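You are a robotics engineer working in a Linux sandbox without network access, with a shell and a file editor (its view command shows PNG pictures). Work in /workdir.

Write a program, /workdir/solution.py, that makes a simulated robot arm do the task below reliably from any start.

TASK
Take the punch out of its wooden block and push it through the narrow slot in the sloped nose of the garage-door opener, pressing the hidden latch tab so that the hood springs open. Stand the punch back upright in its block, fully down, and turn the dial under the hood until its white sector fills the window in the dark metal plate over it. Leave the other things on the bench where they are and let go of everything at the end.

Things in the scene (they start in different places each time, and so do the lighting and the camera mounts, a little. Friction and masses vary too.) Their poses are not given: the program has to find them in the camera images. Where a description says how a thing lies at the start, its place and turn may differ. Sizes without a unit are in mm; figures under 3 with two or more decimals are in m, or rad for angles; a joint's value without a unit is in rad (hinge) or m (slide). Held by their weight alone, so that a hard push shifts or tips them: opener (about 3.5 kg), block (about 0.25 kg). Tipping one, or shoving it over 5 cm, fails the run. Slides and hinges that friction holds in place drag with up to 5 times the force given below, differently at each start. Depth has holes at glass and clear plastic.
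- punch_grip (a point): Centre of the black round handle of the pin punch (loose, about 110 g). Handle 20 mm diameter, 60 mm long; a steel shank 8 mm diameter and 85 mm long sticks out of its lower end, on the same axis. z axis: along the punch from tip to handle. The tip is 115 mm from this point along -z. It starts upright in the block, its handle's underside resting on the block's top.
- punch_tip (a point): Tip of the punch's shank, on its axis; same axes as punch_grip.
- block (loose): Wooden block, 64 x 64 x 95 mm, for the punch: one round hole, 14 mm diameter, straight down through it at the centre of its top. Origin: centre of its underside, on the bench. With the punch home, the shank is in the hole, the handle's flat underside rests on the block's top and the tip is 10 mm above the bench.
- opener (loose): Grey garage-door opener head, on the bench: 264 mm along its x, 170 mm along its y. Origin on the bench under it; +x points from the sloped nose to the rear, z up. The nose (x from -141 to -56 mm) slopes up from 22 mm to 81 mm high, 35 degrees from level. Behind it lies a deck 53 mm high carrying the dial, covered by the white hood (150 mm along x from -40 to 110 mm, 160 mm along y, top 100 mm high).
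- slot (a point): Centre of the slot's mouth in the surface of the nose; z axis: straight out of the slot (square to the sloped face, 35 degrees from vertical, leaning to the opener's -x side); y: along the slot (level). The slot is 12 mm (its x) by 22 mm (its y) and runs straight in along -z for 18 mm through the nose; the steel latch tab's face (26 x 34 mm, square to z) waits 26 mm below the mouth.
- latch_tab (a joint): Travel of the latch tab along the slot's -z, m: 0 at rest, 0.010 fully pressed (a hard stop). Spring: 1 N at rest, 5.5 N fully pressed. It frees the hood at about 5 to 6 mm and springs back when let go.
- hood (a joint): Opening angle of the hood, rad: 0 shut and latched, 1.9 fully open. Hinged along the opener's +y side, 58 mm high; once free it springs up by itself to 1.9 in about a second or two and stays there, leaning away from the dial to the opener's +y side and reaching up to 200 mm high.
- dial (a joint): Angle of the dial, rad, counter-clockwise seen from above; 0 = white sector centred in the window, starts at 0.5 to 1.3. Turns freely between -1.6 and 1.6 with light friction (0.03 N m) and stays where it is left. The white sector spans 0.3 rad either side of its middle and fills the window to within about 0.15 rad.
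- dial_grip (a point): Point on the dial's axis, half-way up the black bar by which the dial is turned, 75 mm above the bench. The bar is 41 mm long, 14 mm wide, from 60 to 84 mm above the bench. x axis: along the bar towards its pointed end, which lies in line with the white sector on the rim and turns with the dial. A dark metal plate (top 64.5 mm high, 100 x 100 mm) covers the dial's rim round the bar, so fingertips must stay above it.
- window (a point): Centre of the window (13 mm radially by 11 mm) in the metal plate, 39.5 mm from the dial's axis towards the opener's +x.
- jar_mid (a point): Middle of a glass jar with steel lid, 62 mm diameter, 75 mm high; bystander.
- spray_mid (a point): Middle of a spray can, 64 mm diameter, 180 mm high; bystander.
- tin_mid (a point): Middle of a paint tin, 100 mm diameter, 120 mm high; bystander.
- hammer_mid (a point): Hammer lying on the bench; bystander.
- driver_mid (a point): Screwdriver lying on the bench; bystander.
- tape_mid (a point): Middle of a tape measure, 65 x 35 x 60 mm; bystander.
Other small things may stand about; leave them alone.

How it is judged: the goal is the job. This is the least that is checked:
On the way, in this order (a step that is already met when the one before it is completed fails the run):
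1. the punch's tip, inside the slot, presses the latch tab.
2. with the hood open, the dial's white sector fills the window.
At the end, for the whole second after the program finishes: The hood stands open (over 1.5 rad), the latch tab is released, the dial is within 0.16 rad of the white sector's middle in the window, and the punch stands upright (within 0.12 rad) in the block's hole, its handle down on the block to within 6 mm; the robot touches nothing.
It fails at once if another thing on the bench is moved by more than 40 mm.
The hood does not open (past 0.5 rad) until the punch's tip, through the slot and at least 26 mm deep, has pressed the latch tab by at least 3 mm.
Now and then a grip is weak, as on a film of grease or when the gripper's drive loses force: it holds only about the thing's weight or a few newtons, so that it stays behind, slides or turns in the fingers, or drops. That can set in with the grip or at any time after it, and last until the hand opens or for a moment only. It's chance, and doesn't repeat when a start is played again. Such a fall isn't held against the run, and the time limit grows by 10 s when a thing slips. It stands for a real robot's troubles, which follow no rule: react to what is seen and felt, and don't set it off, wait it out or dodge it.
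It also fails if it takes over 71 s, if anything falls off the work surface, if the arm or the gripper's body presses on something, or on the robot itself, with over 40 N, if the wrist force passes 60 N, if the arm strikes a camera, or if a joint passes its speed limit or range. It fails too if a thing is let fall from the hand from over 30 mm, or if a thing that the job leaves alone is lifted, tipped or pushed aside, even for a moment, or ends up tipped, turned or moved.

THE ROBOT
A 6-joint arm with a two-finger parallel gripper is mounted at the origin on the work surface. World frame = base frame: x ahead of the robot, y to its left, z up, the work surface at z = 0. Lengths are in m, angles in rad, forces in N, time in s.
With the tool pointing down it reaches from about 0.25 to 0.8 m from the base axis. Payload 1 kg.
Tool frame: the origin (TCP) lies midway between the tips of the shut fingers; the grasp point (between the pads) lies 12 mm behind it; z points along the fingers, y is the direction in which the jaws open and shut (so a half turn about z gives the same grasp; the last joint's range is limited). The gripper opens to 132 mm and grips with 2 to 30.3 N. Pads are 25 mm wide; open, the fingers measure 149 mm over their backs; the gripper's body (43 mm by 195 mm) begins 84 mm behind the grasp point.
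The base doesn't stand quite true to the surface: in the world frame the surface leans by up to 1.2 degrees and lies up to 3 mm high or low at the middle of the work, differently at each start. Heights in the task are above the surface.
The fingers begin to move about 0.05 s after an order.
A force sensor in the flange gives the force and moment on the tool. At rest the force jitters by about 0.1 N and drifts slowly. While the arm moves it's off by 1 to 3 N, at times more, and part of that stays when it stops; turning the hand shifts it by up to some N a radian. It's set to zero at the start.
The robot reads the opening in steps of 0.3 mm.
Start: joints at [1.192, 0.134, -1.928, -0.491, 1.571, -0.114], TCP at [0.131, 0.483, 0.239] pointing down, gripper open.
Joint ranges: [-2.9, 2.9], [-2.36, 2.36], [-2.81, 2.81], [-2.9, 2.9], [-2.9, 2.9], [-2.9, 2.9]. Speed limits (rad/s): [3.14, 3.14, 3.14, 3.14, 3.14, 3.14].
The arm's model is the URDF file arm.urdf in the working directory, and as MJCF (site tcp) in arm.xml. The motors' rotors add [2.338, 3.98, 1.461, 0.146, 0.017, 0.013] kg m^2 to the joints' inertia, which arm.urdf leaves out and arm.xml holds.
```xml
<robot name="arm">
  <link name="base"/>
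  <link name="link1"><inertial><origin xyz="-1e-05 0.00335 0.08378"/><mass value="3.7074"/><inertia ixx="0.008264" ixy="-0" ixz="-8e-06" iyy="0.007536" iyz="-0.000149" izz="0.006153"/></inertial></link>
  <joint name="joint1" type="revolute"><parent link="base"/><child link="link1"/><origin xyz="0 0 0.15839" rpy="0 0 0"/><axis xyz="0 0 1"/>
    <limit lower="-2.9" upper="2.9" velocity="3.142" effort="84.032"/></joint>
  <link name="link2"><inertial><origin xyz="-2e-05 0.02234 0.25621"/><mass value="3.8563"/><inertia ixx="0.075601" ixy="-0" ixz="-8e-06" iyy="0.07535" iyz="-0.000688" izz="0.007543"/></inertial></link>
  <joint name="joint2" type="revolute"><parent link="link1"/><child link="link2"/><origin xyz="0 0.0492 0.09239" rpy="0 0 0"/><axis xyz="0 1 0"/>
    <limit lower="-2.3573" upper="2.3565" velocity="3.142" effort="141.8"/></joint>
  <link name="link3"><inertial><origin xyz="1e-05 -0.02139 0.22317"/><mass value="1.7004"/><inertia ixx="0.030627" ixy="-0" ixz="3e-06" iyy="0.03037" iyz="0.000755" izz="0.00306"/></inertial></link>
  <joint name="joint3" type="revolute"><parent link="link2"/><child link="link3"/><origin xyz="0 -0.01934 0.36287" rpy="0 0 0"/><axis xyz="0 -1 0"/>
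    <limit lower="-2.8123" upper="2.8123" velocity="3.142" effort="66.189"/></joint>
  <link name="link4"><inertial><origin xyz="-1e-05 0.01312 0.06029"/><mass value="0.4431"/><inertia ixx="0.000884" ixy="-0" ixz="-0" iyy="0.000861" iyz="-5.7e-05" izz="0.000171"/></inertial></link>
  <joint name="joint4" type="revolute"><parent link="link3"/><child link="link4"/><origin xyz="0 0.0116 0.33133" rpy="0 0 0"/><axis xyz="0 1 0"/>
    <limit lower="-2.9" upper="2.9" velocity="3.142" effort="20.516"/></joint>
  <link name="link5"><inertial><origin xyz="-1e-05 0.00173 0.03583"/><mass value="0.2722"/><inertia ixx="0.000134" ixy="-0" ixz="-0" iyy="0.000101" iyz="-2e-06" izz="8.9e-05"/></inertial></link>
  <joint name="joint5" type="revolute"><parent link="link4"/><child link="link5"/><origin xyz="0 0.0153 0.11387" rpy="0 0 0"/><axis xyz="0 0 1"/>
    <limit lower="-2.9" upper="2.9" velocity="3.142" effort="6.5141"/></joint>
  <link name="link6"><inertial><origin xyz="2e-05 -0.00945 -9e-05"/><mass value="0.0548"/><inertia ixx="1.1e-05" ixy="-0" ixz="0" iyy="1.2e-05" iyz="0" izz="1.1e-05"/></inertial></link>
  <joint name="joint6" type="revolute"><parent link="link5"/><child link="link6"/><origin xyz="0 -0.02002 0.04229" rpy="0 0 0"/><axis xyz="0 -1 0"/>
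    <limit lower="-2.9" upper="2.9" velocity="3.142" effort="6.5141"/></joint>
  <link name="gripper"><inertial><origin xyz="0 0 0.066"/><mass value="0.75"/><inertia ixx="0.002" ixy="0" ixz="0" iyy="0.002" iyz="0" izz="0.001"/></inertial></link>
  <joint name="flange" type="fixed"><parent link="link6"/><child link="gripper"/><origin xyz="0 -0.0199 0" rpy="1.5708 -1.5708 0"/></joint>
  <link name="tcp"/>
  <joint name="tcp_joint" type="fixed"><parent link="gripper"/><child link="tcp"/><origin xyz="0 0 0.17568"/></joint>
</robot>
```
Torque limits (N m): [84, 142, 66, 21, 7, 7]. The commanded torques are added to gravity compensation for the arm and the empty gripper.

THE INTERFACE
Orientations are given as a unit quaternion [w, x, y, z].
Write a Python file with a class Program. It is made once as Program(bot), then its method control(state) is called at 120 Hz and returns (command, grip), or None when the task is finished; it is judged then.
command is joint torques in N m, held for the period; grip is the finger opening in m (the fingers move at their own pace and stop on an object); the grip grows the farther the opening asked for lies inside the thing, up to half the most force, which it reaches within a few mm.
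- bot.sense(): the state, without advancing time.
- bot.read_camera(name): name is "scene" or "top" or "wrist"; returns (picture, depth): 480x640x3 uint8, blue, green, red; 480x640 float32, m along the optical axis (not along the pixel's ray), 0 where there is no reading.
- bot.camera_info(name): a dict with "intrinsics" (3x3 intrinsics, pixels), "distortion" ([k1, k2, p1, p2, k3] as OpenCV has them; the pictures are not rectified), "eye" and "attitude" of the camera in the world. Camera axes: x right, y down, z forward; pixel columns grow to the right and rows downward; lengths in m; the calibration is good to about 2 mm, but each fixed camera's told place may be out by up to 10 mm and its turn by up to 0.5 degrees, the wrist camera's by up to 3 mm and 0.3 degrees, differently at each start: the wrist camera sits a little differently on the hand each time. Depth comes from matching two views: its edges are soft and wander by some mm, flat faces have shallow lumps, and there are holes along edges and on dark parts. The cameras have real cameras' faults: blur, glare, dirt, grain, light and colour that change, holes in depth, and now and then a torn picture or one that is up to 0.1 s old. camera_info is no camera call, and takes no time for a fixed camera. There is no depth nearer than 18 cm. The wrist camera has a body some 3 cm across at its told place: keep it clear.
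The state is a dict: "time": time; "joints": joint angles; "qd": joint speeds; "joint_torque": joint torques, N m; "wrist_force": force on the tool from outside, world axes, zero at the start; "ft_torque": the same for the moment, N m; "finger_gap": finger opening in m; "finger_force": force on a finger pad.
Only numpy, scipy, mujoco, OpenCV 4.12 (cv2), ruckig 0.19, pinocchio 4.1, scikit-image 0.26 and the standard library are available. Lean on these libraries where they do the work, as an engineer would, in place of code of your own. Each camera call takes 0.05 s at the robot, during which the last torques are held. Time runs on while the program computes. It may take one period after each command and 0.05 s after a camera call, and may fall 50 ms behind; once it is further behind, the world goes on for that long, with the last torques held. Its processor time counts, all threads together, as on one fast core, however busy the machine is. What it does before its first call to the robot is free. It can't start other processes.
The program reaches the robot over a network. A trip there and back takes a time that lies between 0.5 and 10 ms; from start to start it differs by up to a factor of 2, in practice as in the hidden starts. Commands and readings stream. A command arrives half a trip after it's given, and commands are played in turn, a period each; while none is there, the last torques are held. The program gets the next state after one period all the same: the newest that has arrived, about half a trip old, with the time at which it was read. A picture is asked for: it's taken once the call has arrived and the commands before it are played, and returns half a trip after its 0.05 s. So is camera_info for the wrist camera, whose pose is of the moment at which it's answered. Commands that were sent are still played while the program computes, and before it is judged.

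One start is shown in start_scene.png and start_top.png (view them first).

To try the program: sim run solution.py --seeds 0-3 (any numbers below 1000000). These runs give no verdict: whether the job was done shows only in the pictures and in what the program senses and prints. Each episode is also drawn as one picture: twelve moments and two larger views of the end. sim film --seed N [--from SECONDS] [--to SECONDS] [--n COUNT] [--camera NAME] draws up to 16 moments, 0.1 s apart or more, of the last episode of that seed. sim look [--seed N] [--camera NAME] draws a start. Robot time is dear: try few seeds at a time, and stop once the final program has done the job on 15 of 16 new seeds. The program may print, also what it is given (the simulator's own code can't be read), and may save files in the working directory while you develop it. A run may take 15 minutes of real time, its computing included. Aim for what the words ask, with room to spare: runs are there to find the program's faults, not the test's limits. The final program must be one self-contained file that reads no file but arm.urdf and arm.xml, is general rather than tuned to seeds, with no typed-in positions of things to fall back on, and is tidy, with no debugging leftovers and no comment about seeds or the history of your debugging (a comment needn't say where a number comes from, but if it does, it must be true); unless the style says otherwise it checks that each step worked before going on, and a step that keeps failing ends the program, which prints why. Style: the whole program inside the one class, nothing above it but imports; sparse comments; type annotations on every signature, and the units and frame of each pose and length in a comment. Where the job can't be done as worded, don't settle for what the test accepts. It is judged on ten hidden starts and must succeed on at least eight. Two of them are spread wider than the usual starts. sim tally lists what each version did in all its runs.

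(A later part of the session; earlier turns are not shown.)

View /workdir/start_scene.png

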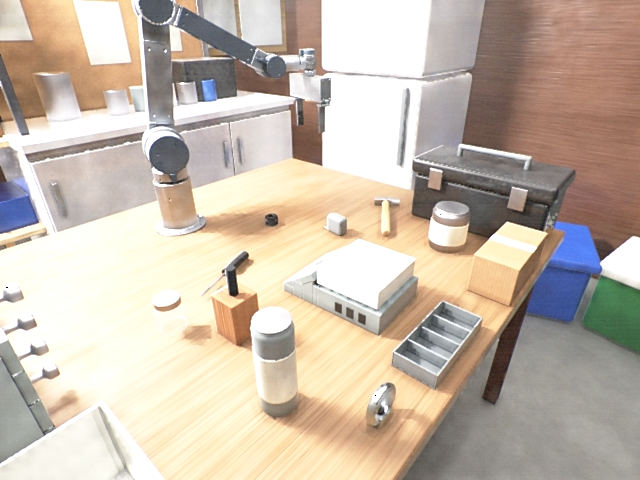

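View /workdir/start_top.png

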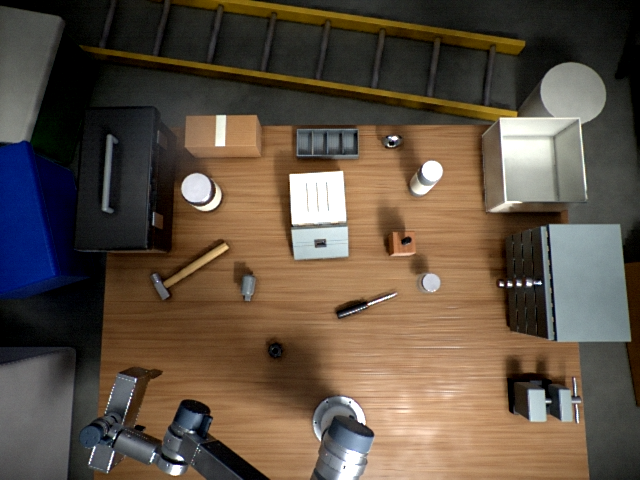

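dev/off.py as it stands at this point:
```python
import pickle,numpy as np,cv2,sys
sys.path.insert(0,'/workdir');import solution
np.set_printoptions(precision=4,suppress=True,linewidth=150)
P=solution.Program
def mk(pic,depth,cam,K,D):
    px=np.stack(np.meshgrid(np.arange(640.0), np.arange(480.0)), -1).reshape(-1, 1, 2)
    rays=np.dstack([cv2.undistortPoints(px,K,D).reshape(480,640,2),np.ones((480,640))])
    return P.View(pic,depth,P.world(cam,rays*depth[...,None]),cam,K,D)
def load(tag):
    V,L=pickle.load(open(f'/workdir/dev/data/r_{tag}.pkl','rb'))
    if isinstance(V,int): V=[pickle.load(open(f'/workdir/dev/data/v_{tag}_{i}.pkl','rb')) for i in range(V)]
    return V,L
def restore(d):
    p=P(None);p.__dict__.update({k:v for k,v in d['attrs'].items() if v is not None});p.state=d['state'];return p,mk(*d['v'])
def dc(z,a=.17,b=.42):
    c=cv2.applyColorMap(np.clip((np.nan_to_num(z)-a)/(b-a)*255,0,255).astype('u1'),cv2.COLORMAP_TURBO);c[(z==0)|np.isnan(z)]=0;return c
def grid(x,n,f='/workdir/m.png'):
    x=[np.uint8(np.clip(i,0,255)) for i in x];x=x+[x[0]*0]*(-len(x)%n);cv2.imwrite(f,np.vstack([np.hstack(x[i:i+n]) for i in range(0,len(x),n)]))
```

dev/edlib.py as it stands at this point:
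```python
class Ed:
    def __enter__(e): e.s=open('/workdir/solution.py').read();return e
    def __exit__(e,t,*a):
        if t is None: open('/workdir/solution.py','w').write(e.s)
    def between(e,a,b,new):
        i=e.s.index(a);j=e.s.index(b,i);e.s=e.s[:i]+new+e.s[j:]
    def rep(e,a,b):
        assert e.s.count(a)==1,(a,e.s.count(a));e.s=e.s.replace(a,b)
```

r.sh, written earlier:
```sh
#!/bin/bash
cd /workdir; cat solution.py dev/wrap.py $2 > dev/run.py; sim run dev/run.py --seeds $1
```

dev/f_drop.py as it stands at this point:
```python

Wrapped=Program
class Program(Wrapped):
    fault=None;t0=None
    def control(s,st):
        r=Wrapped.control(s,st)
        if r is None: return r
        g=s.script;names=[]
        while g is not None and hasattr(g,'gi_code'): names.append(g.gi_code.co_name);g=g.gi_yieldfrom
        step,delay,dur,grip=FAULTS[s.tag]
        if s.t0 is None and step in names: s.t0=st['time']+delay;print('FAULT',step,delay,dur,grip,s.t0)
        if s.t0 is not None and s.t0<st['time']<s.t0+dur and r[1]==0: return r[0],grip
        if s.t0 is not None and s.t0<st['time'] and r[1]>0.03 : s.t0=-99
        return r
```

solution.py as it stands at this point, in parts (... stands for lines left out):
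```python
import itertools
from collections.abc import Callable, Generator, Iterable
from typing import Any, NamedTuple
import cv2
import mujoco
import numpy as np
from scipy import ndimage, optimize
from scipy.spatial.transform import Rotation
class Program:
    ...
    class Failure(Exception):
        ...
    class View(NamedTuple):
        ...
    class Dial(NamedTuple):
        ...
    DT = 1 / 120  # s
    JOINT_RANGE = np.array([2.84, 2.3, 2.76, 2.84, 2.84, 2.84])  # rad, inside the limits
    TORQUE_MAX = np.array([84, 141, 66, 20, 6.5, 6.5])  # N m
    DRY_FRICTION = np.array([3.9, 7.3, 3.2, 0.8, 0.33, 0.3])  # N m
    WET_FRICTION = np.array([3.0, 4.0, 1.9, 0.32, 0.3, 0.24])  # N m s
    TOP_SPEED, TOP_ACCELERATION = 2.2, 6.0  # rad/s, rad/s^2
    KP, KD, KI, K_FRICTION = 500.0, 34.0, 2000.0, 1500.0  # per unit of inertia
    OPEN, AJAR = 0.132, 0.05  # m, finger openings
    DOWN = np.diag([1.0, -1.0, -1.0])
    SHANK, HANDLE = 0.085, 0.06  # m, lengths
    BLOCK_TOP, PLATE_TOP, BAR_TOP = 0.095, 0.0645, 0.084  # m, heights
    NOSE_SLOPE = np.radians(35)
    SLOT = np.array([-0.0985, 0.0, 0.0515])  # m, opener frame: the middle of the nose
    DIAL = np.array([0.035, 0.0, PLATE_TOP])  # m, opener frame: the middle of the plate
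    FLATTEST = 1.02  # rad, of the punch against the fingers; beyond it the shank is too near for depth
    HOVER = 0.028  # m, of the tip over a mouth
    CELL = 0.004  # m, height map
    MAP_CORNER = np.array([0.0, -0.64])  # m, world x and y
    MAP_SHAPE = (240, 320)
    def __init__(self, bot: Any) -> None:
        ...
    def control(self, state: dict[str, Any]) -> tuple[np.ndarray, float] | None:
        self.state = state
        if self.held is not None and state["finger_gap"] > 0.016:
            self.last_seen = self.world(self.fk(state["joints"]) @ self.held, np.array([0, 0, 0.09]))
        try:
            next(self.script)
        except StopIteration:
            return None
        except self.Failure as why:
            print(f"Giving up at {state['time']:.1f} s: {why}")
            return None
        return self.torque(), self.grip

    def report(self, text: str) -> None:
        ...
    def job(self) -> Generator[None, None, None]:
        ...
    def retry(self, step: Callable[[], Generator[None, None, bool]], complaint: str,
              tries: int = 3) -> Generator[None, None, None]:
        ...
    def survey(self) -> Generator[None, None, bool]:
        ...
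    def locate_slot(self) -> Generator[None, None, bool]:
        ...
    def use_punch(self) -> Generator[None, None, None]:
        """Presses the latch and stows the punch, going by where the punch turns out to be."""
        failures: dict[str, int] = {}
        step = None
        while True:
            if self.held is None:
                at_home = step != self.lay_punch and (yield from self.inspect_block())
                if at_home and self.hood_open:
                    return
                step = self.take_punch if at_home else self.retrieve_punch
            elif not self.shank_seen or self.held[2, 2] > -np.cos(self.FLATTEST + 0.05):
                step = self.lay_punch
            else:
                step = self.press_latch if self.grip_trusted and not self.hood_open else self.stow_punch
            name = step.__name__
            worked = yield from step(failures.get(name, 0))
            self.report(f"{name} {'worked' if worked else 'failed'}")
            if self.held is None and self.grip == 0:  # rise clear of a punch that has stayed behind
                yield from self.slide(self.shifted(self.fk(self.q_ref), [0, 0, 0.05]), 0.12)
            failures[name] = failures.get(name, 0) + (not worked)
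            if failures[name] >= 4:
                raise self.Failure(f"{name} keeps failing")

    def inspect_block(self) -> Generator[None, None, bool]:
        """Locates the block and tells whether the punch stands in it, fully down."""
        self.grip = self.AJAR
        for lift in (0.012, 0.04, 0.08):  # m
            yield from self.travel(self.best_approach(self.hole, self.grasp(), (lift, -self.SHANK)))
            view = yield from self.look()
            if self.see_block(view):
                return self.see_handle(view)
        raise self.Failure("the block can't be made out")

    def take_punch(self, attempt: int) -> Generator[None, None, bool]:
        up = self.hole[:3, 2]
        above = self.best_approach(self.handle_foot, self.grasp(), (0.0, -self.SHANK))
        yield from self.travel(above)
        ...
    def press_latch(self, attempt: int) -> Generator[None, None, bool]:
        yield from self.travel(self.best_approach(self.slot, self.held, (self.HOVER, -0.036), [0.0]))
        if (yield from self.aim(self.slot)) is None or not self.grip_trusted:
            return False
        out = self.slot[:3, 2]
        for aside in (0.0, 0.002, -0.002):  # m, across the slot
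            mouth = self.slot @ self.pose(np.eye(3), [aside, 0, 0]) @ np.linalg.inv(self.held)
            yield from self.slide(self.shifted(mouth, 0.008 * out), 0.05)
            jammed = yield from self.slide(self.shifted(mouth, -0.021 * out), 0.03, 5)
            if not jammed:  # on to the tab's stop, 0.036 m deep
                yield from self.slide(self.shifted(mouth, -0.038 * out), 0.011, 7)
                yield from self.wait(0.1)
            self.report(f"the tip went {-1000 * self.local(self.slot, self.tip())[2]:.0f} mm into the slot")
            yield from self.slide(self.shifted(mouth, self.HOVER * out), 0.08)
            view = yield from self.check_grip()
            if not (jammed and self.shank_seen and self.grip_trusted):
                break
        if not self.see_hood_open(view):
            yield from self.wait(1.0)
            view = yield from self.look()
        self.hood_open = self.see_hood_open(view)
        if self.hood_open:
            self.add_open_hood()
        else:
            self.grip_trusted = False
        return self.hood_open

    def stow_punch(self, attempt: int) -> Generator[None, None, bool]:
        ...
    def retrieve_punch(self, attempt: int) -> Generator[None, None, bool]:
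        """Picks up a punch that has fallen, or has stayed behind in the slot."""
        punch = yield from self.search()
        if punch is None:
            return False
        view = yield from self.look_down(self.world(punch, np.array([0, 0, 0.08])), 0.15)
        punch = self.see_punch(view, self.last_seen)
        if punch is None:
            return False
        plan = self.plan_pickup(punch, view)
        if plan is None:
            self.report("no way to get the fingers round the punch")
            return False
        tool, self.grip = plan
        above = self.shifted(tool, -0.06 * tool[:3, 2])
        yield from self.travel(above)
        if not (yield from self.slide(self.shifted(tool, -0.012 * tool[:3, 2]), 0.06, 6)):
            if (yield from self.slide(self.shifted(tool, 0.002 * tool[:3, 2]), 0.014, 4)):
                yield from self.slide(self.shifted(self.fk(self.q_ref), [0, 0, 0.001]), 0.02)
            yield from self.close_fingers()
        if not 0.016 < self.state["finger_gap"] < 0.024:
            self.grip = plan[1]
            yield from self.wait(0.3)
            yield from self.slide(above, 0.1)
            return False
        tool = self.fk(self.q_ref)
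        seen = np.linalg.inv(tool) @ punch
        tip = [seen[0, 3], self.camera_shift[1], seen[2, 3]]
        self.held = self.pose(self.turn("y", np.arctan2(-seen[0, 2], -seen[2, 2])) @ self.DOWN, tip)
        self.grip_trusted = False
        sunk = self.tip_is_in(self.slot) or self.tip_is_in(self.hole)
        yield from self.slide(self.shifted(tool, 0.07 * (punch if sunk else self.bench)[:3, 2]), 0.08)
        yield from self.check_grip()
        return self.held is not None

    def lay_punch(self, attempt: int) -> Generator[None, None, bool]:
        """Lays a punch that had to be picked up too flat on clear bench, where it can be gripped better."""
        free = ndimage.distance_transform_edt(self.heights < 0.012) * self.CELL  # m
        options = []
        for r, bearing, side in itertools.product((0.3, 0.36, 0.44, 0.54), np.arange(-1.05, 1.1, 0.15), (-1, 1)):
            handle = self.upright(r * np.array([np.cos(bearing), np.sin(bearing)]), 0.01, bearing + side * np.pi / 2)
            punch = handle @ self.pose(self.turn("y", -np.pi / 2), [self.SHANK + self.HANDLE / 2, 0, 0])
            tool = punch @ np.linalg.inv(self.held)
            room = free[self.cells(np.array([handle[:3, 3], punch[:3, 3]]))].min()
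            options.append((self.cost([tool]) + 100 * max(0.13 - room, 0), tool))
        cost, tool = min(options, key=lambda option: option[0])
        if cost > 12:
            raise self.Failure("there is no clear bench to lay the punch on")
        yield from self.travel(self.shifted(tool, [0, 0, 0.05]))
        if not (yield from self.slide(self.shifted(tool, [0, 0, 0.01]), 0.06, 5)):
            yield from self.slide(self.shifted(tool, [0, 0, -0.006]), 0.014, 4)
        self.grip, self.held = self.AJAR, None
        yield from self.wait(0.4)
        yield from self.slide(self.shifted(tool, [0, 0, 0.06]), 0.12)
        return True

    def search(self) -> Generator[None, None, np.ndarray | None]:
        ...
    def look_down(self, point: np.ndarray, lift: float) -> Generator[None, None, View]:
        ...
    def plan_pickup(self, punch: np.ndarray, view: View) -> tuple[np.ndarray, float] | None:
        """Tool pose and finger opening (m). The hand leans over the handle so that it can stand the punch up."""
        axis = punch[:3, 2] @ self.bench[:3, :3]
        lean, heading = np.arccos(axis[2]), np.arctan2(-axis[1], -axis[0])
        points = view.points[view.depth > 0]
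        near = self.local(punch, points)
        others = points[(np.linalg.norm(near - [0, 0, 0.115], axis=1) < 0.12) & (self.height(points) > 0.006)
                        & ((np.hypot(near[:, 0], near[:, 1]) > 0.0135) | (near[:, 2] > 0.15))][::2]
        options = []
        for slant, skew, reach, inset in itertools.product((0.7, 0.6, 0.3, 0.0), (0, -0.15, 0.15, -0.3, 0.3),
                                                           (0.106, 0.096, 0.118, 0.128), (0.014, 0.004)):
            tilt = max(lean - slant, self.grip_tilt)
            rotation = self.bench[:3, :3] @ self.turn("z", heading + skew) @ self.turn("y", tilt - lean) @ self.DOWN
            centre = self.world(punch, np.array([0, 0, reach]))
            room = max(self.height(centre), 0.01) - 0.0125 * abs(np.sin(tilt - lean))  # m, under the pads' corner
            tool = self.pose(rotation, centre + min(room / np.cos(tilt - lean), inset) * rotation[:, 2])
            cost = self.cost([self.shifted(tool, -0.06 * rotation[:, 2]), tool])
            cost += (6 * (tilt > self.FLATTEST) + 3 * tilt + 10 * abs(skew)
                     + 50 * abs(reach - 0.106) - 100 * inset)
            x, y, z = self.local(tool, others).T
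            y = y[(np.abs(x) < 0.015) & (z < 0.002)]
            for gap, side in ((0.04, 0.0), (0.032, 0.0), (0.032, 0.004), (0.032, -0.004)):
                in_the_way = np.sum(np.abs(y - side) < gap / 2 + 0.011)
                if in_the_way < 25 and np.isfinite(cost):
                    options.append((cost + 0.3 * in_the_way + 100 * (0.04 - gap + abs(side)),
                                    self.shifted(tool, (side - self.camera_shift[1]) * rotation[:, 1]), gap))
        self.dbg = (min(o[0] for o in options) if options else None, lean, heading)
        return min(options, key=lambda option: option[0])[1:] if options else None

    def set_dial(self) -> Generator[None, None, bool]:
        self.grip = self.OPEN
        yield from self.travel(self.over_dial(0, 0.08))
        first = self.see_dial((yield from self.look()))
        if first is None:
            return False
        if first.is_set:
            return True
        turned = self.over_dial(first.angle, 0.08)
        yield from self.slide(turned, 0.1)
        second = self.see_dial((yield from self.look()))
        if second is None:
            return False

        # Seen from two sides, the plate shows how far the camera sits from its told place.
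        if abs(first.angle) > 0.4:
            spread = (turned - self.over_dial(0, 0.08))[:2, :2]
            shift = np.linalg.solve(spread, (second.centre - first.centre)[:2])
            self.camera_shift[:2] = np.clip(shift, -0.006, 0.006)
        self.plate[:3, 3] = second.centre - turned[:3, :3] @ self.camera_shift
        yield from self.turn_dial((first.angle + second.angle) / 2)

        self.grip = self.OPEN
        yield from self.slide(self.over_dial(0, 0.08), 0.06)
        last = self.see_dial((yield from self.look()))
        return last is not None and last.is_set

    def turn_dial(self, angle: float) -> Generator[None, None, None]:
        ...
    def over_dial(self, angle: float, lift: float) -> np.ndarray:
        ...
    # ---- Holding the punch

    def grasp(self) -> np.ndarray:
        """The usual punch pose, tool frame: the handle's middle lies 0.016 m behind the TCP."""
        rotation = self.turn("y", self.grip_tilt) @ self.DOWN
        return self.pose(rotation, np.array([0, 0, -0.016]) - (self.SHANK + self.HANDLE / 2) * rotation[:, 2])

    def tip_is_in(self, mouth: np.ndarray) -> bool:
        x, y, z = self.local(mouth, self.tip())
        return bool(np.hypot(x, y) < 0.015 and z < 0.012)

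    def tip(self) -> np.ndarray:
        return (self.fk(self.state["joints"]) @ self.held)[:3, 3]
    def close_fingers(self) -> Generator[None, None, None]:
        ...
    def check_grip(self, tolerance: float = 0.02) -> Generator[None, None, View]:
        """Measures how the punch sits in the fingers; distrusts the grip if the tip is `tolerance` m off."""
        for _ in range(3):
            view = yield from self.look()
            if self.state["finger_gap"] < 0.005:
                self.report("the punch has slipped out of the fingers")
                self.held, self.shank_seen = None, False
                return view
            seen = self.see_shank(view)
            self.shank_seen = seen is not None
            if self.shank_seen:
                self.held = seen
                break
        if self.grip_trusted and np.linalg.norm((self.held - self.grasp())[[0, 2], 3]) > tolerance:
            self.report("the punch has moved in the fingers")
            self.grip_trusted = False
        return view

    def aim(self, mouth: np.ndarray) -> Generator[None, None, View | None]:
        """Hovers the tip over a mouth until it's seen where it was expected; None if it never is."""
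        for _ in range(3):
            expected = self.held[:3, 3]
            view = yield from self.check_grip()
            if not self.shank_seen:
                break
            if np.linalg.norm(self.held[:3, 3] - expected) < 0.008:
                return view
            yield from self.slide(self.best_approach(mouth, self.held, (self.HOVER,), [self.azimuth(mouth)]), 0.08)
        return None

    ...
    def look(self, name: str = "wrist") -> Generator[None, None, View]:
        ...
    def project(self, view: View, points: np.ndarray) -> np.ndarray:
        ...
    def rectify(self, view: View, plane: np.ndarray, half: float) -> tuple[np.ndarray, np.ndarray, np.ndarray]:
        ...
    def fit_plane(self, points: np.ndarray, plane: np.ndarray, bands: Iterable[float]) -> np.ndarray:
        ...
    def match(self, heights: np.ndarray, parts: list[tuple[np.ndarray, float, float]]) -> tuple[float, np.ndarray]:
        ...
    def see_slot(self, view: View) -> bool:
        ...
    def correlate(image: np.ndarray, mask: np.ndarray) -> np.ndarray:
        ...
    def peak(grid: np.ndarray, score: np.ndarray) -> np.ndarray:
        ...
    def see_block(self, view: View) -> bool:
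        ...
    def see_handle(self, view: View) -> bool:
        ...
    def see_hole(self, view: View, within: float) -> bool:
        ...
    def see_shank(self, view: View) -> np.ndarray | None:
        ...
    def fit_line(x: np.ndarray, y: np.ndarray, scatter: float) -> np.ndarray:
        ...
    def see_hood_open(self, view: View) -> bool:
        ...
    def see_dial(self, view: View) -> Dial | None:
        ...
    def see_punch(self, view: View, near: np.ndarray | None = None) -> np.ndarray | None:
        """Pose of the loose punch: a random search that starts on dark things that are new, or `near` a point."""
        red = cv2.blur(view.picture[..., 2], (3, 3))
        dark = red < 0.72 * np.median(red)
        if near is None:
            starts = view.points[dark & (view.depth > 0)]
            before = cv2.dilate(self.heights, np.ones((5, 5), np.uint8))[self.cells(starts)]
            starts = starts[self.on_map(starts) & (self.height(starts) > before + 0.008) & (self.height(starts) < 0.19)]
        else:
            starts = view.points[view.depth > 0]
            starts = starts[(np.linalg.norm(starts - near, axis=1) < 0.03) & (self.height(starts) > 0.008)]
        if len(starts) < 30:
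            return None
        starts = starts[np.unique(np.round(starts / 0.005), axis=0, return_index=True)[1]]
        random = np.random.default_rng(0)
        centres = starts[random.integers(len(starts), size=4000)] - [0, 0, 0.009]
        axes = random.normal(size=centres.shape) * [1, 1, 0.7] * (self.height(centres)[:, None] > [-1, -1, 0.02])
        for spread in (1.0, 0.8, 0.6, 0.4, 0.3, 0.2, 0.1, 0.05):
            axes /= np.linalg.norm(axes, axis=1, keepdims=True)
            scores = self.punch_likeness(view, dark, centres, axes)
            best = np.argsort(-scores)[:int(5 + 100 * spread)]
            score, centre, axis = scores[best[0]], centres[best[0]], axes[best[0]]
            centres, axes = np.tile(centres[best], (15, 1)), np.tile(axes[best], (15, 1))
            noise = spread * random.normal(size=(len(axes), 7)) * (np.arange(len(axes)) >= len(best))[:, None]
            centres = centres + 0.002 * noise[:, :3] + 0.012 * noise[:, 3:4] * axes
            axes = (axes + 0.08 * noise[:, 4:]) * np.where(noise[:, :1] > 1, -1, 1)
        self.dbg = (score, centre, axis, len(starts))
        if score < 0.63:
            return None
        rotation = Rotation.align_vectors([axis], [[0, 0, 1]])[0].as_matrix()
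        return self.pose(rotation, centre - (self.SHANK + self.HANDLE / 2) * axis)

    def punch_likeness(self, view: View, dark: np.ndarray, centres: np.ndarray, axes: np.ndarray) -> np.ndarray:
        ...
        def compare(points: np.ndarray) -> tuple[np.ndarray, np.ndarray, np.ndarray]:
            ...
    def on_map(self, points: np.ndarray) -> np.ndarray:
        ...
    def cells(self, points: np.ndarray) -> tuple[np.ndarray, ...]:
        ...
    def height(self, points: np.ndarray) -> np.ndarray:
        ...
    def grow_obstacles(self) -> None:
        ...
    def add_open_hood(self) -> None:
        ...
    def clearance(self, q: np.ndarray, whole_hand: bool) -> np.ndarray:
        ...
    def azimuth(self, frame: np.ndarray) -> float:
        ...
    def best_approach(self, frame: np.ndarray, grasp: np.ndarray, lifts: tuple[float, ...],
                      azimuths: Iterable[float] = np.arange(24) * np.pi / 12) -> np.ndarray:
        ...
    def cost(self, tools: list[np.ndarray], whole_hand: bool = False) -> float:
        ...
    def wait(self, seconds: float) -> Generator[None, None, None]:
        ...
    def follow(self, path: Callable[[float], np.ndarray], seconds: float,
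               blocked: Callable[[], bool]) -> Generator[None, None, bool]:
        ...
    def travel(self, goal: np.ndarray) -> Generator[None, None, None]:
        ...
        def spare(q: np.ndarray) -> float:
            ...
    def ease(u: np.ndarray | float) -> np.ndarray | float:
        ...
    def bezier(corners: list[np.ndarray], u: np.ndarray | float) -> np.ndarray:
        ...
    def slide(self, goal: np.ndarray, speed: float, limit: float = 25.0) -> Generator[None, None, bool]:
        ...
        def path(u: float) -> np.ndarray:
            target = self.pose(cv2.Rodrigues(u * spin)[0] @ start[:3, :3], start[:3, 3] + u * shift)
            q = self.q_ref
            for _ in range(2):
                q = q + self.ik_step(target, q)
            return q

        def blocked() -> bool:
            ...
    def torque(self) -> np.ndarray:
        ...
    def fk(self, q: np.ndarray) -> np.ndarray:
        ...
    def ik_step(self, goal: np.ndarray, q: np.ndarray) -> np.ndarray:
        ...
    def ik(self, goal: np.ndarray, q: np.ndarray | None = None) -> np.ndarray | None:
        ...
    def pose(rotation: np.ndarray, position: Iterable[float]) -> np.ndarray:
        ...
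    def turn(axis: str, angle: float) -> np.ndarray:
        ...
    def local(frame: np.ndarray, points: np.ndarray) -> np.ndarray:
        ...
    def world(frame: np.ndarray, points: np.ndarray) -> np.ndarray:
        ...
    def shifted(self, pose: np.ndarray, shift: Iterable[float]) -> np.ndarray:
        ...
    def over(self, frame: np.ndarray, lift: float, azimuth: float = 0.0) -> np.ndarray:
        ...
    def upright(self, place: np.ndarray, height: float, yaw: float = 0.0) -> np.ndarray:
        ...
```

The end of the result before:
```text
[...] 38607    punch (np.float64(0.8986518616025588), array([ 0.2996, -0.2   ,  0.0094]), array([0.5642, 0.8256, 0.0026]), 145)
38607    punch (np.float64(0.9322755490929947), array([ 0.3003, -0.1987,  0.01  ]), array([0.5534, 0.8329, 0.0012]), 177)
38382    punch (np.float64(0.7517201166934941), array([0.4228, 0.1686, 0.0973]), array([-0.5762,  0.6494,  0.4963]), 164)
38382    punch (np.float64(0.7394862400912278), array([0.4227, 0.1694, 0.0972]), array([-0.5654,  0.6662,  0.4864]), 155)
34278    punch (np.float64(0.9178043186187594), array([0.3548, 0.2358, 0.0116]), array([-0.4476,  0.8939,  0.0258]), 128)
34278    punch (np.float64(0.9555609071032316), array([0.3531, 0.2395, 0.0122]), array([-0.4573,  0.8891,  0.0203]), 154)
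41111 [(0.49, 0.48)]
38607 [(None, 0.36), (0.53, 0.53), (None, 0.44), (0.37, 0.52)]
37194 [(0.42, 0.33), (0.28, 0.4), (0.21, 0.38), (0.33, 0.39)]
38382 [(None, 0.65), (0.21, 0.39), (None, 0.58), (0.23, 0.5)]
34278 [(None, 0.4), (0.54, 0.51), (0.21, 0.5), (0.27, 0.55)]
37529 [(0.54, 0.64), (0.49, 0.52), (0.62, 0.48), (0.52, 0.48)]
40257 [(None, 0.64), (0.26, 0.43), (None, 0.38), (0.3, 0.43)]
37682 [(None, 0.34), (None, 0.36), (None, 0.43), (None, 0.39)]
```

```bash
cd /workdir; sed -i 's/if score < 0.63:/if score < 0.68:/' solution.py
(cat dev/f_drop.py; echo "FAULTS={38116:('press_latch',0.7,.25,0.023),40645:('stow_punch',0.9,.5,.023),38607:('press_latch',2.8,.04,.0215),37194:('turn_dial',2.5,2.5,.036),36261:('stow_punch',1.2,.25,.023),41111:('press_latch',1.05,.25,.023)}") > dev/f.py; dev/r.sh 8-13 dev/f.py > dev/out_f.txt;  grep -v "see_hood\|see_dial\|see_block\|see_hole\|see_slot\|see_handle" dev/out_f.txt
```

```text
seed 8: ran (26.89 s, 1.5 s of it while the program computed)
  peaks (forces smoothed over 0.04 s; joint_speed as a share of its limit): {'wrist_N': 2.54, 'joint_speed': 0.61}
  printed:
    TAG 38116
        see_shank (([47.7, -2.3, 86.4]), (994.0, 0.0368, 0.1147, 0.4363, 0.0167))
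      6.8 s: take_punch worked
    FAULT press_latch 0.7 0.25 0.023 7.525
      8.9 s: the punch has slipped out of the fingers
      8.9 s: press_latch failed
        see_punch (([279.8,  71.2,   9.9]), (0.8262, ([ 0.3471, -0.022 ,  0.0103]), ([ 0.5853, -0.8108,  0.0027]), 38))
        see_punch (([280. ,  74. ,   8.5]), (0.7745, ([ 0.3465, -0.0198,  0.0104]), ([ 0.5783, -0.8156,  0.0158]), 164))
        plan_pickup (None, (None, 1.5537, 2.1875))
     13.4 s: no way to get the fingers round the punch
     13.4 s: retrieve_punch failed
        see_punch (([279.4,  72.5,   8.3]), (0.7779, ([ 0.345 , -0.0219,  0.0107]), ([ 0.5705, -0.821 ,  0.0208]), 25))
        see_punch (([277. ,  70.9,  10.7]), (0.7622, ([ 0.3442, -0.0224,  0.0109]), ([ 0.5841, -0.8117,  0.0017]), 173))
        plan_pickup (None, (None, 1.5678, 2.1945))
     17.6 s: no way to get the fingers round the punch
     17.6 s: retrieve_punch failed
        see_punch (([278.8,  70.5,   9.1]), (0.7313, ([ 0.3456, -0.0231,  0.0101]), ([ 0.5806, -0.8141,  0.0085]), 36))
        see_punch (([277.5,  72.2,   8.8]), (0.7535, ([ 0.3447, -0.0211,  0.0109]), ([ 0.5844, -0.8113,  0.0183]), 164))
        plan_pickup (None, (None, 1.5512, 2.1949))
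     21.5 s: no way to get the fingers round the punch
     21.5 s: retrieve_punch failed
        see_punch (([278.1,  71.7,  10. ]), (0.7411, ([ 0.345 , -0.0218,  0.0106]), ([ 0.5823, -0.813 ,  0.0055]), 26))
        see_punch (([276.8,  70.6,  10.4]), (0.8549, ([ 0.3449, -0.0221,  0.0106]), ([ 0.5923, -0.8057,  0.0022]), 173))
        plan_pickup (None, (None, 1.5672, 2.2047))
     25.4 s: no way to get the fingers round the punch
     25.4 s: retrieve_punch failed
    Giving up at 25.4 s: retrieve_punch keeps failing
seed 9: ran (45.35 s, 0.86 s of it while the program computed)
  peaks (forces smoothed over 0.04 s; joint_speed as a share of its limit): {'wrist_N': 10.86, 'joint_speed': 0.7}
  printed:
    TAG 40645
        see_shank (([47.8, -1.2, 87.5]), (1015.0, 0.0368, 0.1159, 0.4406, 0.0032))
      6.9 s: take_punch worked
        see_shank (([48. , -1.3, 88.1]), (1044.0, 0.037, 0.1164, 0.4402, -0.0012))
     11.9 s: the tip went 36 mm into the slot
        see_shank (([48.1, -1.2, 88.1]), (1041.0, 0.037, 0.1165, 0.4419, 0.0018))
     13.0 s: press_latch worked
    FAULT stow_punch 0.9 0.5 0.023 13.9417
     15.5 s: the punch has slipped out of the fingers
     15.5 s: stow_punch failed
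        see_punch (([ 505.3, -123. ,   10.6]), (0.8523, ([ 0.4521, -0.225 ,  0.0125]), ([-0.4624, -0.8865,  0.0163]), 119))
        see_punch (([ 505.1, -120.8,   11. ]), (0.9328, ([ 0.4533, -0.2235,  0.0133]), ([-0.4496, -0.893 ,  0.0199]), 135))
        plan_pickup ((([ 459.3, -214.3,   10.8]), 0.04), (1.8394, 1.5625, 1.1042))
        see_shank (([78.5, -1.3, 63.4]), (1392.0, 0.0388, 0.1124, 0.8782, 0.0028))
     23.9 s: retrieve_punch worked
        see_shank (([79.6, -1.5, 64.1]), (1347.0, 0.0381, 0.1136, 0.8796, -0.0002))
     29.5 s: the tip went 85 mm into the block
     30.6 s: stow_punch worked
     44.0 s: done
seed 10: ran (31.21 s, 0.6 s of it while the program computed)
  peaks (forces smoothed over 0.04 s; joint_speed as a share of its limit): {'wrist_N': 11.27, 'joint_speed': 0.59}
  printed:
    TAG 38607
        see_shank (([49. , -4.4, 88.3]), (992.0, 0.0377, 0.117, 0.4389, 0.0021))
      6.8 s: take_punch worked
    FAULT press_latch 2.8 0.04 0.0215 9.6167
        see_shank (([47.9, -4.2, 86.3]), (1020.0, 0.0376, 0.1148, 0.434, 0.0016))
      9.7 s: the tip went -8 mm into the slot
        see_shank (([46.6, -4.1, 94.5]), (981.0, 0.044, 0.1217, 0.435, 0.0024))
     12.8 s: the tip went 34 mm into the slot
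        see_shank (([47.3, -4.4, 95.9]), (982.0, 0.0438, 0.1232, 0.4375, -0.0016))
     13.8 s: press_latch worked
        see_shank (([48.5, -4.3, 98.7]), (944.0, 0.044, 0.1263, 0.4338, 0.0025))
     19.2 s: the tip went 87 mm into the block
     20.3 s: stow_punch worked
     29.9 s: done
seed 11: ran (30.07 s, 0.63 s of it while the program computed)
  peaks (forces smoothed over 0.04 s; joint_speed as a share of its limit): {'wrist_N': 7.35, 'joint_speed': 0.54}
  printed:
    TAG 37194
        see_shank (([47.8, -1.1, 86.9]), (1046.0, 0.0375, 0.1153, 0.4354, 0.0066))
      6.7 s: take_punch worked
        see_shank (([49. , -0.9, 90.1]), (1081.0, 0.0371, 0.1187, 0.4299, 0.0093))
     11.9 s: the tip went 38 mm into the slot
        see_shank (([47.9, -1.2, 87.5]), (1042.0, 0.0374, 0.1159, 0.4313, 0.0038))
     13.1 s: press_latch worked
        see_shank (([47.6, -1.1, 86.5]), (1046.0, 0.0374, 0.1149, 0.4343, 0.0059))
     18.1 s: the tip went 83 mm into the block
     19.2 s: stow_punch worked
    FAULT turn_dial 2.5 2.5 0.036 25.0083
     28.7 s: done
seed 12: ran (61.45 s, 1.23 s of it while the program computed)
  peaks (forces smoothed over 0.04 s; joint_speed as a share of its limit): {'wrist_N': 9.08, 'joint_speed': 0.7}
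  printed:
    TAG 36261
        see_shank (([48.8, -2.4, 88.2]), (998.0, 0.0368, 0.1169, 0.4395, 0.0058))
      6.7 s: take_punch worked
        see_shank (([48.1, -2.5, 86.2]), (964.0, 0.037, 0.1147, 0.4439, 0.0053))
     11.7 s: the tip went 34 mm into the slot
        see_shank (([48.1, -2.4, 87. ]), (982.0, 0.0369, 0.1155, 0.4359, 0.0059))
     12.8 s: press_latch worked
    FAULT stow_punch 1.2 0.25 0.023 14.0
     15.2 s: the punch has slipped out of the fingers
     15.2 s: stow_punch failed
        see_punch (None, (0.5829, ([ 0.8211, -0.0677,  0.0174]), ([ 0.308 , -0.9508,  0.034 ]), 102))
        see_punch (([787.3,  45.6,  14.6]), (0.8379, ([ 0.8206, -0.0644,  0.0173]), ([ 0.2899, -0.9568,  0.0233]), 190))
        see_punch (([788.2,  43.2,  14.1]), (0.9395, ([ 0.8205, -0.0671,  0.0171]), ([ 0.281 , -0.9594,  0.0262]), 178))
        plan_pickup ((([822.7, -78.4,  13.6]), 0.032), (26.1208, 1.5547, 1.8559))
        see_shank (None, None)
        see_shank (None, None)
        see_shank (None, None)
     27.4 s: retrieve_punch worked
     32.4 s: lay_punch worked
        see_punch (([531. , -35.4,  11.3]), (0.9209, ([ 0.5153, -0.1493,  0.0135]), ([-0.1363, -0.9905,  0.0197]), 170))
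        see_punch (([532.2, -36.7,  12.7]), (0.9526, ([ 0.5153, -0.1505,  0.0141]), ([-0.1466, -0.9891,  0.0122]), 131))
        plan_pickup ((([ 519.5, -139.1,   10.5]), 0.04), (2.0015, 1.5636, 1.4238))
        see_shank (([79.8, -3.9, 63.6]), (1270.0, 0.0426, 0.1137, 0.8666, -0.0067))
     39.5 s: retrieve_punch worked
        see_shank (([79.4, -3.9, 63.1]), (1281.0, 0.0428, 0.1131, 0.8687, -0.0031))
     45.0 s: the tip went 85 mm into the block
     46.1 s: stow_punch worked
     60.1 s: done
seed 13: ran (30.0 s, 1.68 s of it while the program computed)
  peaks (forces smoothed over 0.04 s; joint_speed as a share of its limit): {'wrist_N': 2.92, 'joint_speed': 0.62}
  printed:
    TAG 41111
        see_shank (([47.4, -0.3, 85.4]), (1080.0, 0.0372, 0.1137, 0.4494, 0.0099))
      6.7 s: take_punch worked
    FAULT press_latch 1.05 0.25 0.023 7.725
      9.0 s: the punch has slipped out of the fingers
      9.0 s: press_latch failed
        see_punch (([325. , -68.6,  13.2]), (0.8385, ([ 0.2161, -0.0319,  0.0159]), ([-0.9472,  0.3199,  0.023 ]), 200))
        see_punch (([323.1, -66.8,  12.4]), (0.9266, ([ 0.2134, -0.0323,  0.0153]), ([-0.9536,  0.3001,  0.0247]), 116))
        plan_pickup (None, (None, 1.5562, -0.3049))
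     14.0 s: no way to get the fingers round the punch
     14.0 s: retrieve_punch failed
        see_punch (([322.1, -69. ,  12. ]), (0.9123, ([ 0.2131, -0.0324,  0.0154]), ([-0.9476,  0.3182,  0.029 ]), 270))
        see_punch (([321.7, -67.7,  12.5]), (0.9307, ([ 0.2128, -0.0309,  0.0154]), ([-0.9468,  0.3208,  0.0251]), 116))
        plan_pickup (None, (None, 1.5558, -0.3267))
     18.8 s: no way to get the fingers round the punch
     18.8 s: retrieve_punch failed
        see_punch (([322. , -68.7,  12.2]), (0.9125, ([ 0.2132, -0.0318,  0.0154]), ([-0.9467,  0.3209,  0.0279]), 256))
        see_punch (([323.3, -66.9,  12.3]), (0.9263, ([ 0.2138, -0.0321,  0.0156]), ([-0.9527,  0.3025,  0.029 ]), 117))
        plan_pickup (None, (None, 1.552, -0.3074))
     23.6 s: no way to get the fingers round the punch
     23.6 s: retrieve_punch failed
        see_punch (([321.4, -67.1,  12.6]), (0.9189, ([ 0.212 , -0.0315,  0.0149]), ([-0.9508,  0.3092,  0.02  ]), 259))
        see_punch (([323.3, -67.7,  12.7]), (0.9221, ([ 0.2142, -0.0316,  0.0151]), ([-0.9493,  0.3138,  0.0209]), 120))
        plan_pickup (None, (None, 1.56, -0.3193))
     28.5 s: no way to get the fingers round the punch
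     28.5 s: retrieve_punch failed
    Giving up at 28.5 s: retrieve_punch keeps failing
seed 8 drawn, picture: /workdir/pics/film_39_8.png
seed 9 drawn, picture: /workdir/pics/film_39_9.png
seed 10 drawn, picture: /workdir/pics/film_39_10.png
seed 11 drawn, picture: /workdir/pics/film_39_11.png
seed 12 drawn, picture: /workdir/pics/film_39_12.png
seed 13 drawn, picture: /workdir/pics/film_39_13.png
6 run
```

```bash
cd /workdir; cat > dev/o13.py <<'E'
from off import *
ims=[]
for t in (38116,41111):
    V,L=load(t);d=V[-1];ims+=[d['v'][0],dc(d['v'][1],.25,.36)]
grid(ims,2)
E
python dev/o13.py
```

View /workdir/m.png

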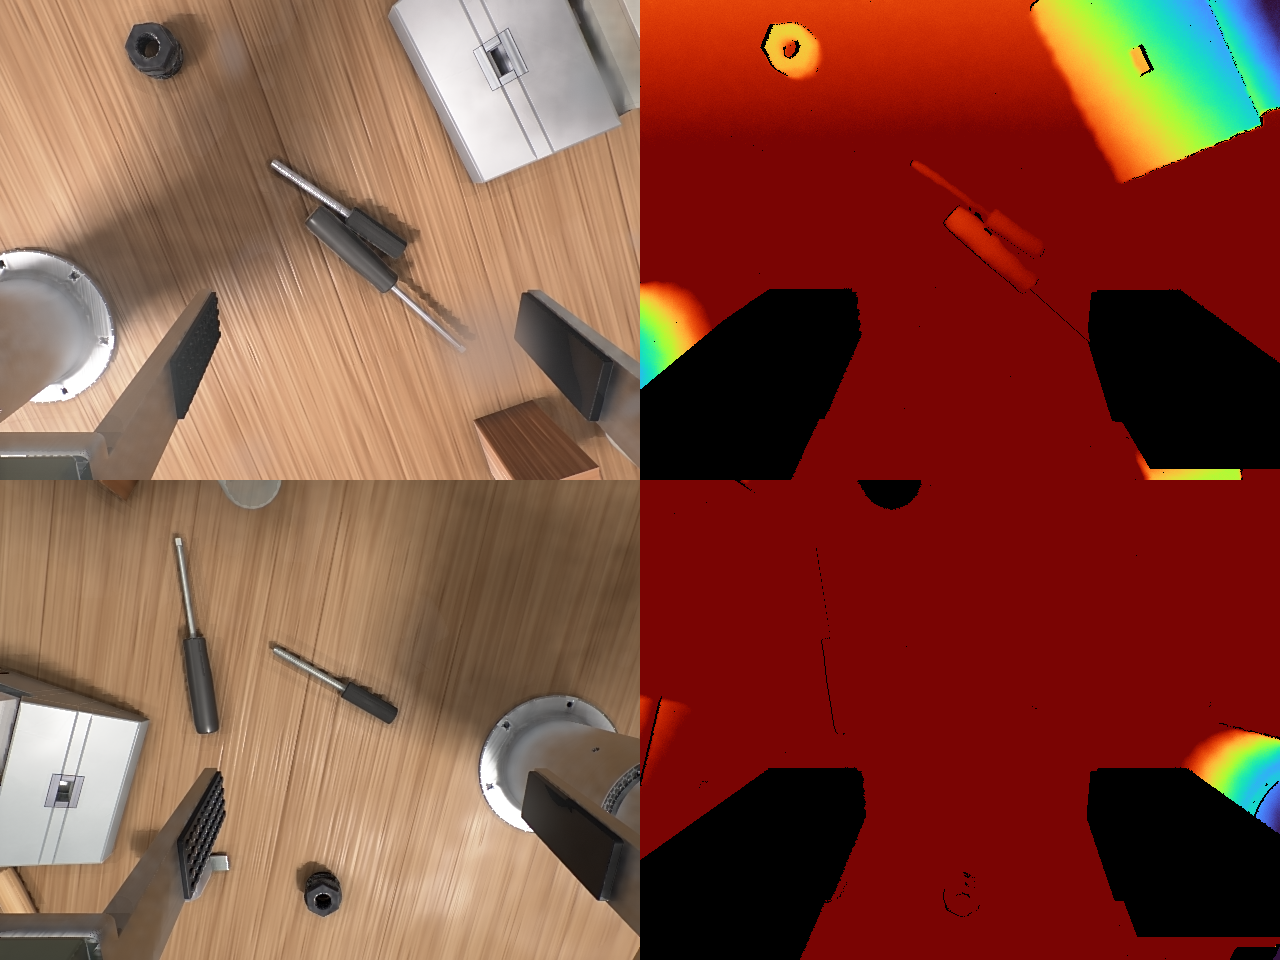

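```bash
cd /workdir/dev; python - <<'E'
from edlib import *
with Ed() as e:
    e.between("        for slant, skew, reach, inset in","    def set_dial",'''        slants, skews = (0.7, 0.6, 0.3, 0.0, -0.3, -0.6), (0, -0.15, 0.15, -0.3, 0.3)  # rad
        reaches, insets = (0.106, 0.096, 0.118, 0.128, 0.066, 0.05, 0.035), (0.014, 0.004)  # m, from tip and TCP
        for slant, skew, reach, inset in itertools.product(slants, skews, reaches, insets):
            tilt = max(lean - slant, self.grip_tilt)
            rotation = self.bench[:3, :3] @ self.turn("z", heading + skew) @ self.turn("y", tilt - lean) @ self.DOWN
            centre = self.world(punch, np.array([0, 0, reach]))
            room = max(self.height(centre), 0.01) - 0.0125 * abs(np.sin(tilt - lean))  # m, under the pads' corner
            tool = self.pose(rotation, centre + min(room / np.cos(tilt - lean), inset) * rotation[:, 2])
            x, y, z = self.local(tool, others).T
            y = y[(np.abs(x) < 0.015) & (z < 0.002)]
            by_shank = reach < self.SHANK
            awkward = (6 * (by_shank or tilt > self.FLATTEST) + 3 * abs(0.7 - slant) * (not by_shank)
                       + 3 * abs(slant) * by_shank + 10 * abs(skew) + 50 * abs(reach - 0.106) - 100 * inset)
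            for play, side in ((0.02, 0.0), (0.012, 0.0), (0.012, 0.004), (0.012, -0.004)):  # m
                gap = play + (0.008 if by_shank else 0.02)
                in_the_way = np.sum(np.abs(y - side) < gap / 2 + 0.011)
                if in_the_way < 25:
                    options.append((awkward + 0.3 * in_the_way + 100 * (0.02 - play + abs(side)),
                                    self.shifted(tool, (side - self.camera_shift[1]) * rotation[:, 1]), gap))
        best, least = None, np.inf
        for awkward, tool, gap in sorted(options, key=lambda option: option[0]):
            if awkward > least:
                break
            cost = awkward + self.cost([self.shifted(tool, -0.06 * tool[:3, 2]), tool])
            if cost < least:
                best, least = (tool, gap), cost
        self.dbg = (least, lean, heading)
        return best

''')
    e.rep('if not 0.016 < self.state["finger_gap"] < 0.024:','if self.grip > 0 or not 0.005 < self.state["finger_gap"] < 0.024:')
    e.rep('state["finger_gap"] > 0.016:','state["finger_gap"] > 0.005:')
    e.rep("elif not self.shank_seen or self.held[2, 2] > -np.cos(self.FLATTEST + 0.05):","elif self.held_awkwardly():")
    e.rep("    def tip_is_in(",'''    def held_awkwardly(self) -> bool:
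        by_shank = self.state["finger_gap"] < 0.012
        return bool(by_shank or not self.shank_seen or self.held[2, 2] > -np.cos(self.FLATTEST + 0.05))

    def tip_is_in(''')
    e.rep('''            view = yield from self.look()
            if self.state["finger_gap"] < 0.005:
                self.report("the punch has slipped out of the fingers")
                self.held, self.shank_seen = None, False
                return view
''','''            view = yield from self.look()
            self.shank_seen = False
            if self.state["finger_gap"] < 0.005:
                self.report("the punch has slipped out of the fingers")
                self.held = None
                return view
            if self.state["finger_gap"] < 0.012:
                return view
''')
    e.rep('''        for _ in range(3):
            view = yield from self.look()
            self.shank_seen = False''','''        for _ in range(2):
            view = yield from self.look()
            self.shank_seen = False''')
    e.rep("Lays a punch that had to be picked up too flat on clear bench, where it can be gripped better.","Lays an awkwardly held punch on clear bench, where it can be gripped better.")
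E
cd ..; cat > dev/o14.py <<'E'
from off import *
import time
for t in (38116,41111):
    V,L=load(t);p,v=restore(V[-1]);pu=p.see_punch(v,p.world(p.see_punch(v),np.array([0,0,.115])));t0=time.time();r=p.plan_pickup(pu,v);print(p.dbg,time.time()-t0)
    if r: print(p.ik(r[0]),r[1],np.linalg.inv(r[0])@pu)
E
python dev/o14.py
```

```text
(np.float64(10.282792934498472), np.float64(1.5672283049102993), np.float64(2.204694196579607)) 0.062835693359375
[-0.1843  0.4586 -2.6225 -1.2815  1.7688 -2.4105] 0.028 [[-0.1749  0.2424 -0.9543  0.0334]
 [ 0.8109  0.5851  0.     -0.0023]
 [ 0.5584 -0.7739 -0.2989  0.0039]
 [ 0.      0.      0.      1.    ]]
(np.float64(9.560403328945139), np.float64(1.5545217869615773), np.float64(-0.31881982817016713)) 0.4664878845214844
[-0.38    0.3678 -2.6473 -1.1349  1.5514 -0.058 ] 0.028 [[-0.2659  0.0875 -0.96    0.0634]
 [-0.3127 -0.9498  0.     -0.0003]
 [-0.9119  0.3002  0.2799 -0.0251]
 [ 0.      0.      0.      1.    ]]
```

```bash
cd /workdir; sed -i "s/if s.t0 is not None and s.t0<st\['time'\] and r\[1\]>0.03 : s.t0=-99/if s.t0 is not None and s.t0<st['time'] and r[1]>0.03 and step!='turn_dial': s.t0=-99/" dev/f_drop.py
(cat dev/f_drop.py; echo "FAULTS={38116:('press_latch',0.7,.25,0.023),37194:('turn_dial',2.5,3,.03),41111:('press_latch',1.05,.25,.023)}") > dev/f.py; dev/r.sh 8,11,13 dev/f.py > dev/out_f.txt;  grep -v "see_hood\|see_block\|see_hole\|see_slot\|see_handle" dev/out_f.txt
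```

```text
seed 8: ran (66.98 s, 0.96 s of it while the program computed)
  peaks (forces smoothed over 0.04 s; joint_speed as a share of its limit): {'wrist_N': 11.65, 'joint_speed': 0.7}
  printed:
    TAG 38116
        see_shank (([47.4, -2.4, 85.7]), (1008.0, 0.037, 0.114, 0.4379, 0.0144))
      6.8 s: take_punch worked
    FAULT press_latch 0.7 0.25 0.023 7.5083
      8.9 s: the punch has slipped out of the fingers
      8.9 s: press_latch failed
        see_punch (([279.2,  68.4,  11. ]), (0.817, ([ 0.3497, -0.0225,  0.0103]), ([ 0.6124, -0.7905, -0.0061]), 44))
        see_punch (([278. ,  69.7,   9.7]), (0.8251, ([ 0.3478, -0.0218,  0.0106]), ([ 0.6063, -0.7952,  0.0079]), 165))
        plan_pickup ((([299.9,  44.8,   3.7]), 0.028), (11.6172, 1.5614, 2.2221))
     19.1 s: retrieve_punch worked
     23.7 s: lay_punch worked
        see_punch (([ 248. , -202.7,    8.6]), (0.9237, ([ 0.1496, -0.262 ,  0.0128]), ([-0.8563, -0.5152,  0.0365]), 219))
        see_punch (([ 248.6, -205.7,   10.8]), (0.9567, ([ 0.1484, -0.2621,  0.0129]), ([-0.8716, -0.4898,  0.0179]), 122))
        plan_pickup ((([ 158.8, -258.9,   10.8]), 0.04), (-0.2877, 1.5617, 0.512))
        see_shank (([79.7, -3.3, 65.9]), (1447.0, 0.0403, 0.1151, 0.8717, 0.0035))
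     31.5 s: retrieve_punch worked
        see_shank (([80. , -3.2, 65.9]), (1467.0, 0.0367, 0.1154, 0.8727, 0.0076))
     37.1 s: the tip went 85 mm into the block
     38.2 s: stow_punch worked
        see_shank (([49.2, -2.5, 88.6]), (1018.0, 0.0369, 0.1174, 0.4417, 0.0142))
     42.2 s: take_punch worked
        see_shank (([48. , -2.5, 86.6]), (1023.0, 0.037, 0.1151, 0.4389, 0.0139))
     47.8 s: the tip went 35 mm into the slot
        see_shank (([47.7, -2.7, 85.9]), (1020.0, 0.0369, 0.1143, 0.4383, 0.0098))
     48.9 s: press_latch worked
        see_shank (([49.7, -2.6, 89.8]), (1004.0, 0.0367, 0.1187, 0.4433, 0.0126))
     53.8 s: the tip went 87 mm into the block
     54.9 s: stow_punch worked
        see_dial ((([0.6086, 0.1051, 0.0631]), 1.0799, False), (0.8484, 1386, 68.0325, ([47.6284, 61.7305])))
        see_dial ((([0.6068, 0.1031, 0.0631]), 1.0896, False), (0.87, 1366, 72.6556, ([40.6917, 50.7064])))
        see_dial ((([0.6085, 0.1051, 0.0631]), 0.0099, True), (0.8716, 1290, 93.1836, ([129.1283, 144.555 ])))
     65.6 s: done
seed 11: ran (39.03 s, 0.66 s of it while the program computed)
  peaks (forces smoothed over 0.04 s; joint_speed as a share of its limit): {'wrist_N': 7.53, 'joint_speed': 0.54}
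  printed:
    TAG 37194
        see_shank (([48.2, -1. , 88. ]), (1042.0, 0.0373, 0.1164, 0.4348, 0.0095))
      6.6 s: take_punch worked
        see_shank (([48.9, -1.1, 89.9]), (1026.0, 0.0379, 0.1184, 0.4293, 0.0062))
     11.9 s: the tip went 38 mm into the slot
        see_shank (([47.4, -1. , 85.7]), (1010.0, 0.0376, 0.1141, 0.439, 0.0077))
     13.1 s: press_latch worked
        see_shank (([47.5, -1.1, 86.1]), (1043.0, 0.0374, 0.1144, 0.4342, 0.0058))
     18.0 s: the tip went 82 mm into the block
     19.1 s: stow_punch worked
        see_dial ((([0.63  , 0.0872, 0.061 ]), 0.6473, False), (0.8247, 1369, 85.5807, ([63.3156, 70.7106])))
        see_dial ((([0.6297, 0.0863, 0.061 ]), 0.6505, False), (0.8168, 1332, 83.0596, ([59.245 , 67.8913])))
    FAULT turn_dial 2.5 3 0.03 24.9
        see_dial ((([0.6297, 0.0885, 0.061 ]), 0.6533, False), (0.8357, 1359, 88.1881, ([65.342 , 74.6468])))
     29.6 s: the dial couldn't be set
        see_dial ((([0.6301, 0.0863, 0.0609]), 0.6441, False), (0.8276, 1342, 88.3831, ([64.952 , 75.0622])))
        see_dial ((([0.6296, 0.0863, 0.061 ]), 0.6521, False), (0.8282, 1329, 84.2389, ([61.5219, 69.263 ])))
        see_dial ((([0.6297, 0.0882, 0.0609]), 0.0101, True), (0.8246, 1302, 94.3672, ([121.9095, 137.9678])))
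     37.7 s: done
seed 13: ran (66.86 s, 1.18 s of it while the program computed)
  peaks (forces smoothed over 0.04 s; joint_speed as a share of its limit): {'wrist_N': 11.72, 'joint_speed': 0.69}
  printed:
    TAG 41111
        see_shank (([47.5, -0.4, 85.7]), (1088.0, 0.0373, 0.1141, 0.45, 0.0093))
      6.7 s: take_punch worked
    FAULT press_latch 1.05 0.25 0.023 7.725
      9.0 s: the punch has slipped out of the fingers
      9.0 s: press_latch failed
        see_punch (None, (0.6239, ([0.282 , 0.0984, 0.0135]), ([-0.8735, -0.4868,  0.0071]), 157))
        see_punch (([382.6, 151.6,  12.1]), (0.9049, ([0.2793, 0.1012, 0.0151]), ([-0.8985, -0.4382,  0.0256]), 140))
        see_punch (([381.6, 154.4,  13.8]), (0.9543, ([0.2798, 0.1011, 0.0153]), ([-0.8857, -0.464 ,  0.013 ]), 122))
        plan_pickup ((([323.2, 123.5,   4.2]), 0.028), (8.3174, 1.5654, 0.4825))
     20.3 s: retrieve_punch worked
     25.2 s: lay_punch worked
        see_punch (([ 132.4, -353.7,   14.4]), (0.9247, ([ 0.2226, -0.2824,  0.0137]), ([ 0.7846,  0.62  , -0.0065]), 123))
        see_punch (([ 133.4, -353.3,   14. ]), (0.9489, ([ 0.2235, -0.2818,  0.0138]), ([ 0.7837,  0.6211, -0.0019]), 129))
        plan_pickup ((([ 215. , -288.2,   11.9]), 0.04), (-0.6509, 1.5665, -2.4715))
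        see_shank (([80.2, -0.6, 63.5]), (1443.0, 0.0412, 0.1138, 0.8778, 0.0063))
     32.6 s: retrieve_punch worked
        see_shank (([80.3, -0.6, 63.2]), (1370.0, 0.0413, 0.1138, 0.88, 0.0075))
     37.9 s: the tip went 84 mm into the block
     39.0 s: stow_punch worked
        see_shank (([48.1, -0.6, 85.1]), (1054.0, 0.037, 0.1138, 0.4533, 0.0056))
     43.1 s: take_punch worked
        see_shank (([48.8, -0.5, 86.5]), (1066.0, 0.0369, 0.1153, 0.4512, 0.0059))
     48.4 s: the tip went 35 mm into the slot
        see_shank (([49.2, -0.5, 87.3]), (1046.0, 0.0369, 0.1163, 0.4531, 0.0074))
     49.5 s: press_latch worked
        see_shank (([48.1, -0.5, 85.1]), (1058.0, 0.0373, 0.1138, 0.4531, 0.0087))
     54.4 s: the tip went 82 mm into the block
     55.5 s: stow_punch worked
        see_dial ((([0.6324, 0.0941, 0.0647]), 0.7532, False), (0.8368, 1334, 70.1553, ([37.2024, 59.2253])))
        see_dial ((([0.6325, 0.0951, 0.0647]), 0.7658, False), (0.8363, 1344, 67.4505, ([34.2664, 62.5596])))
        see_dial ((([0.6325, 0.0941, 0.0648]), 0.0123, True), (0.8222, 1343, 78.1881, ([152.3812, 207.0736])))
     65.5 s: done
seed 8 drawn, picture: /workdir/pics/film_42_8.png
seed 11 drawn, picture: /workdir/pics/film_42_11.png
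seed 13 drawn, picture: /workdir/pics/film_42_13.png
3 run
```

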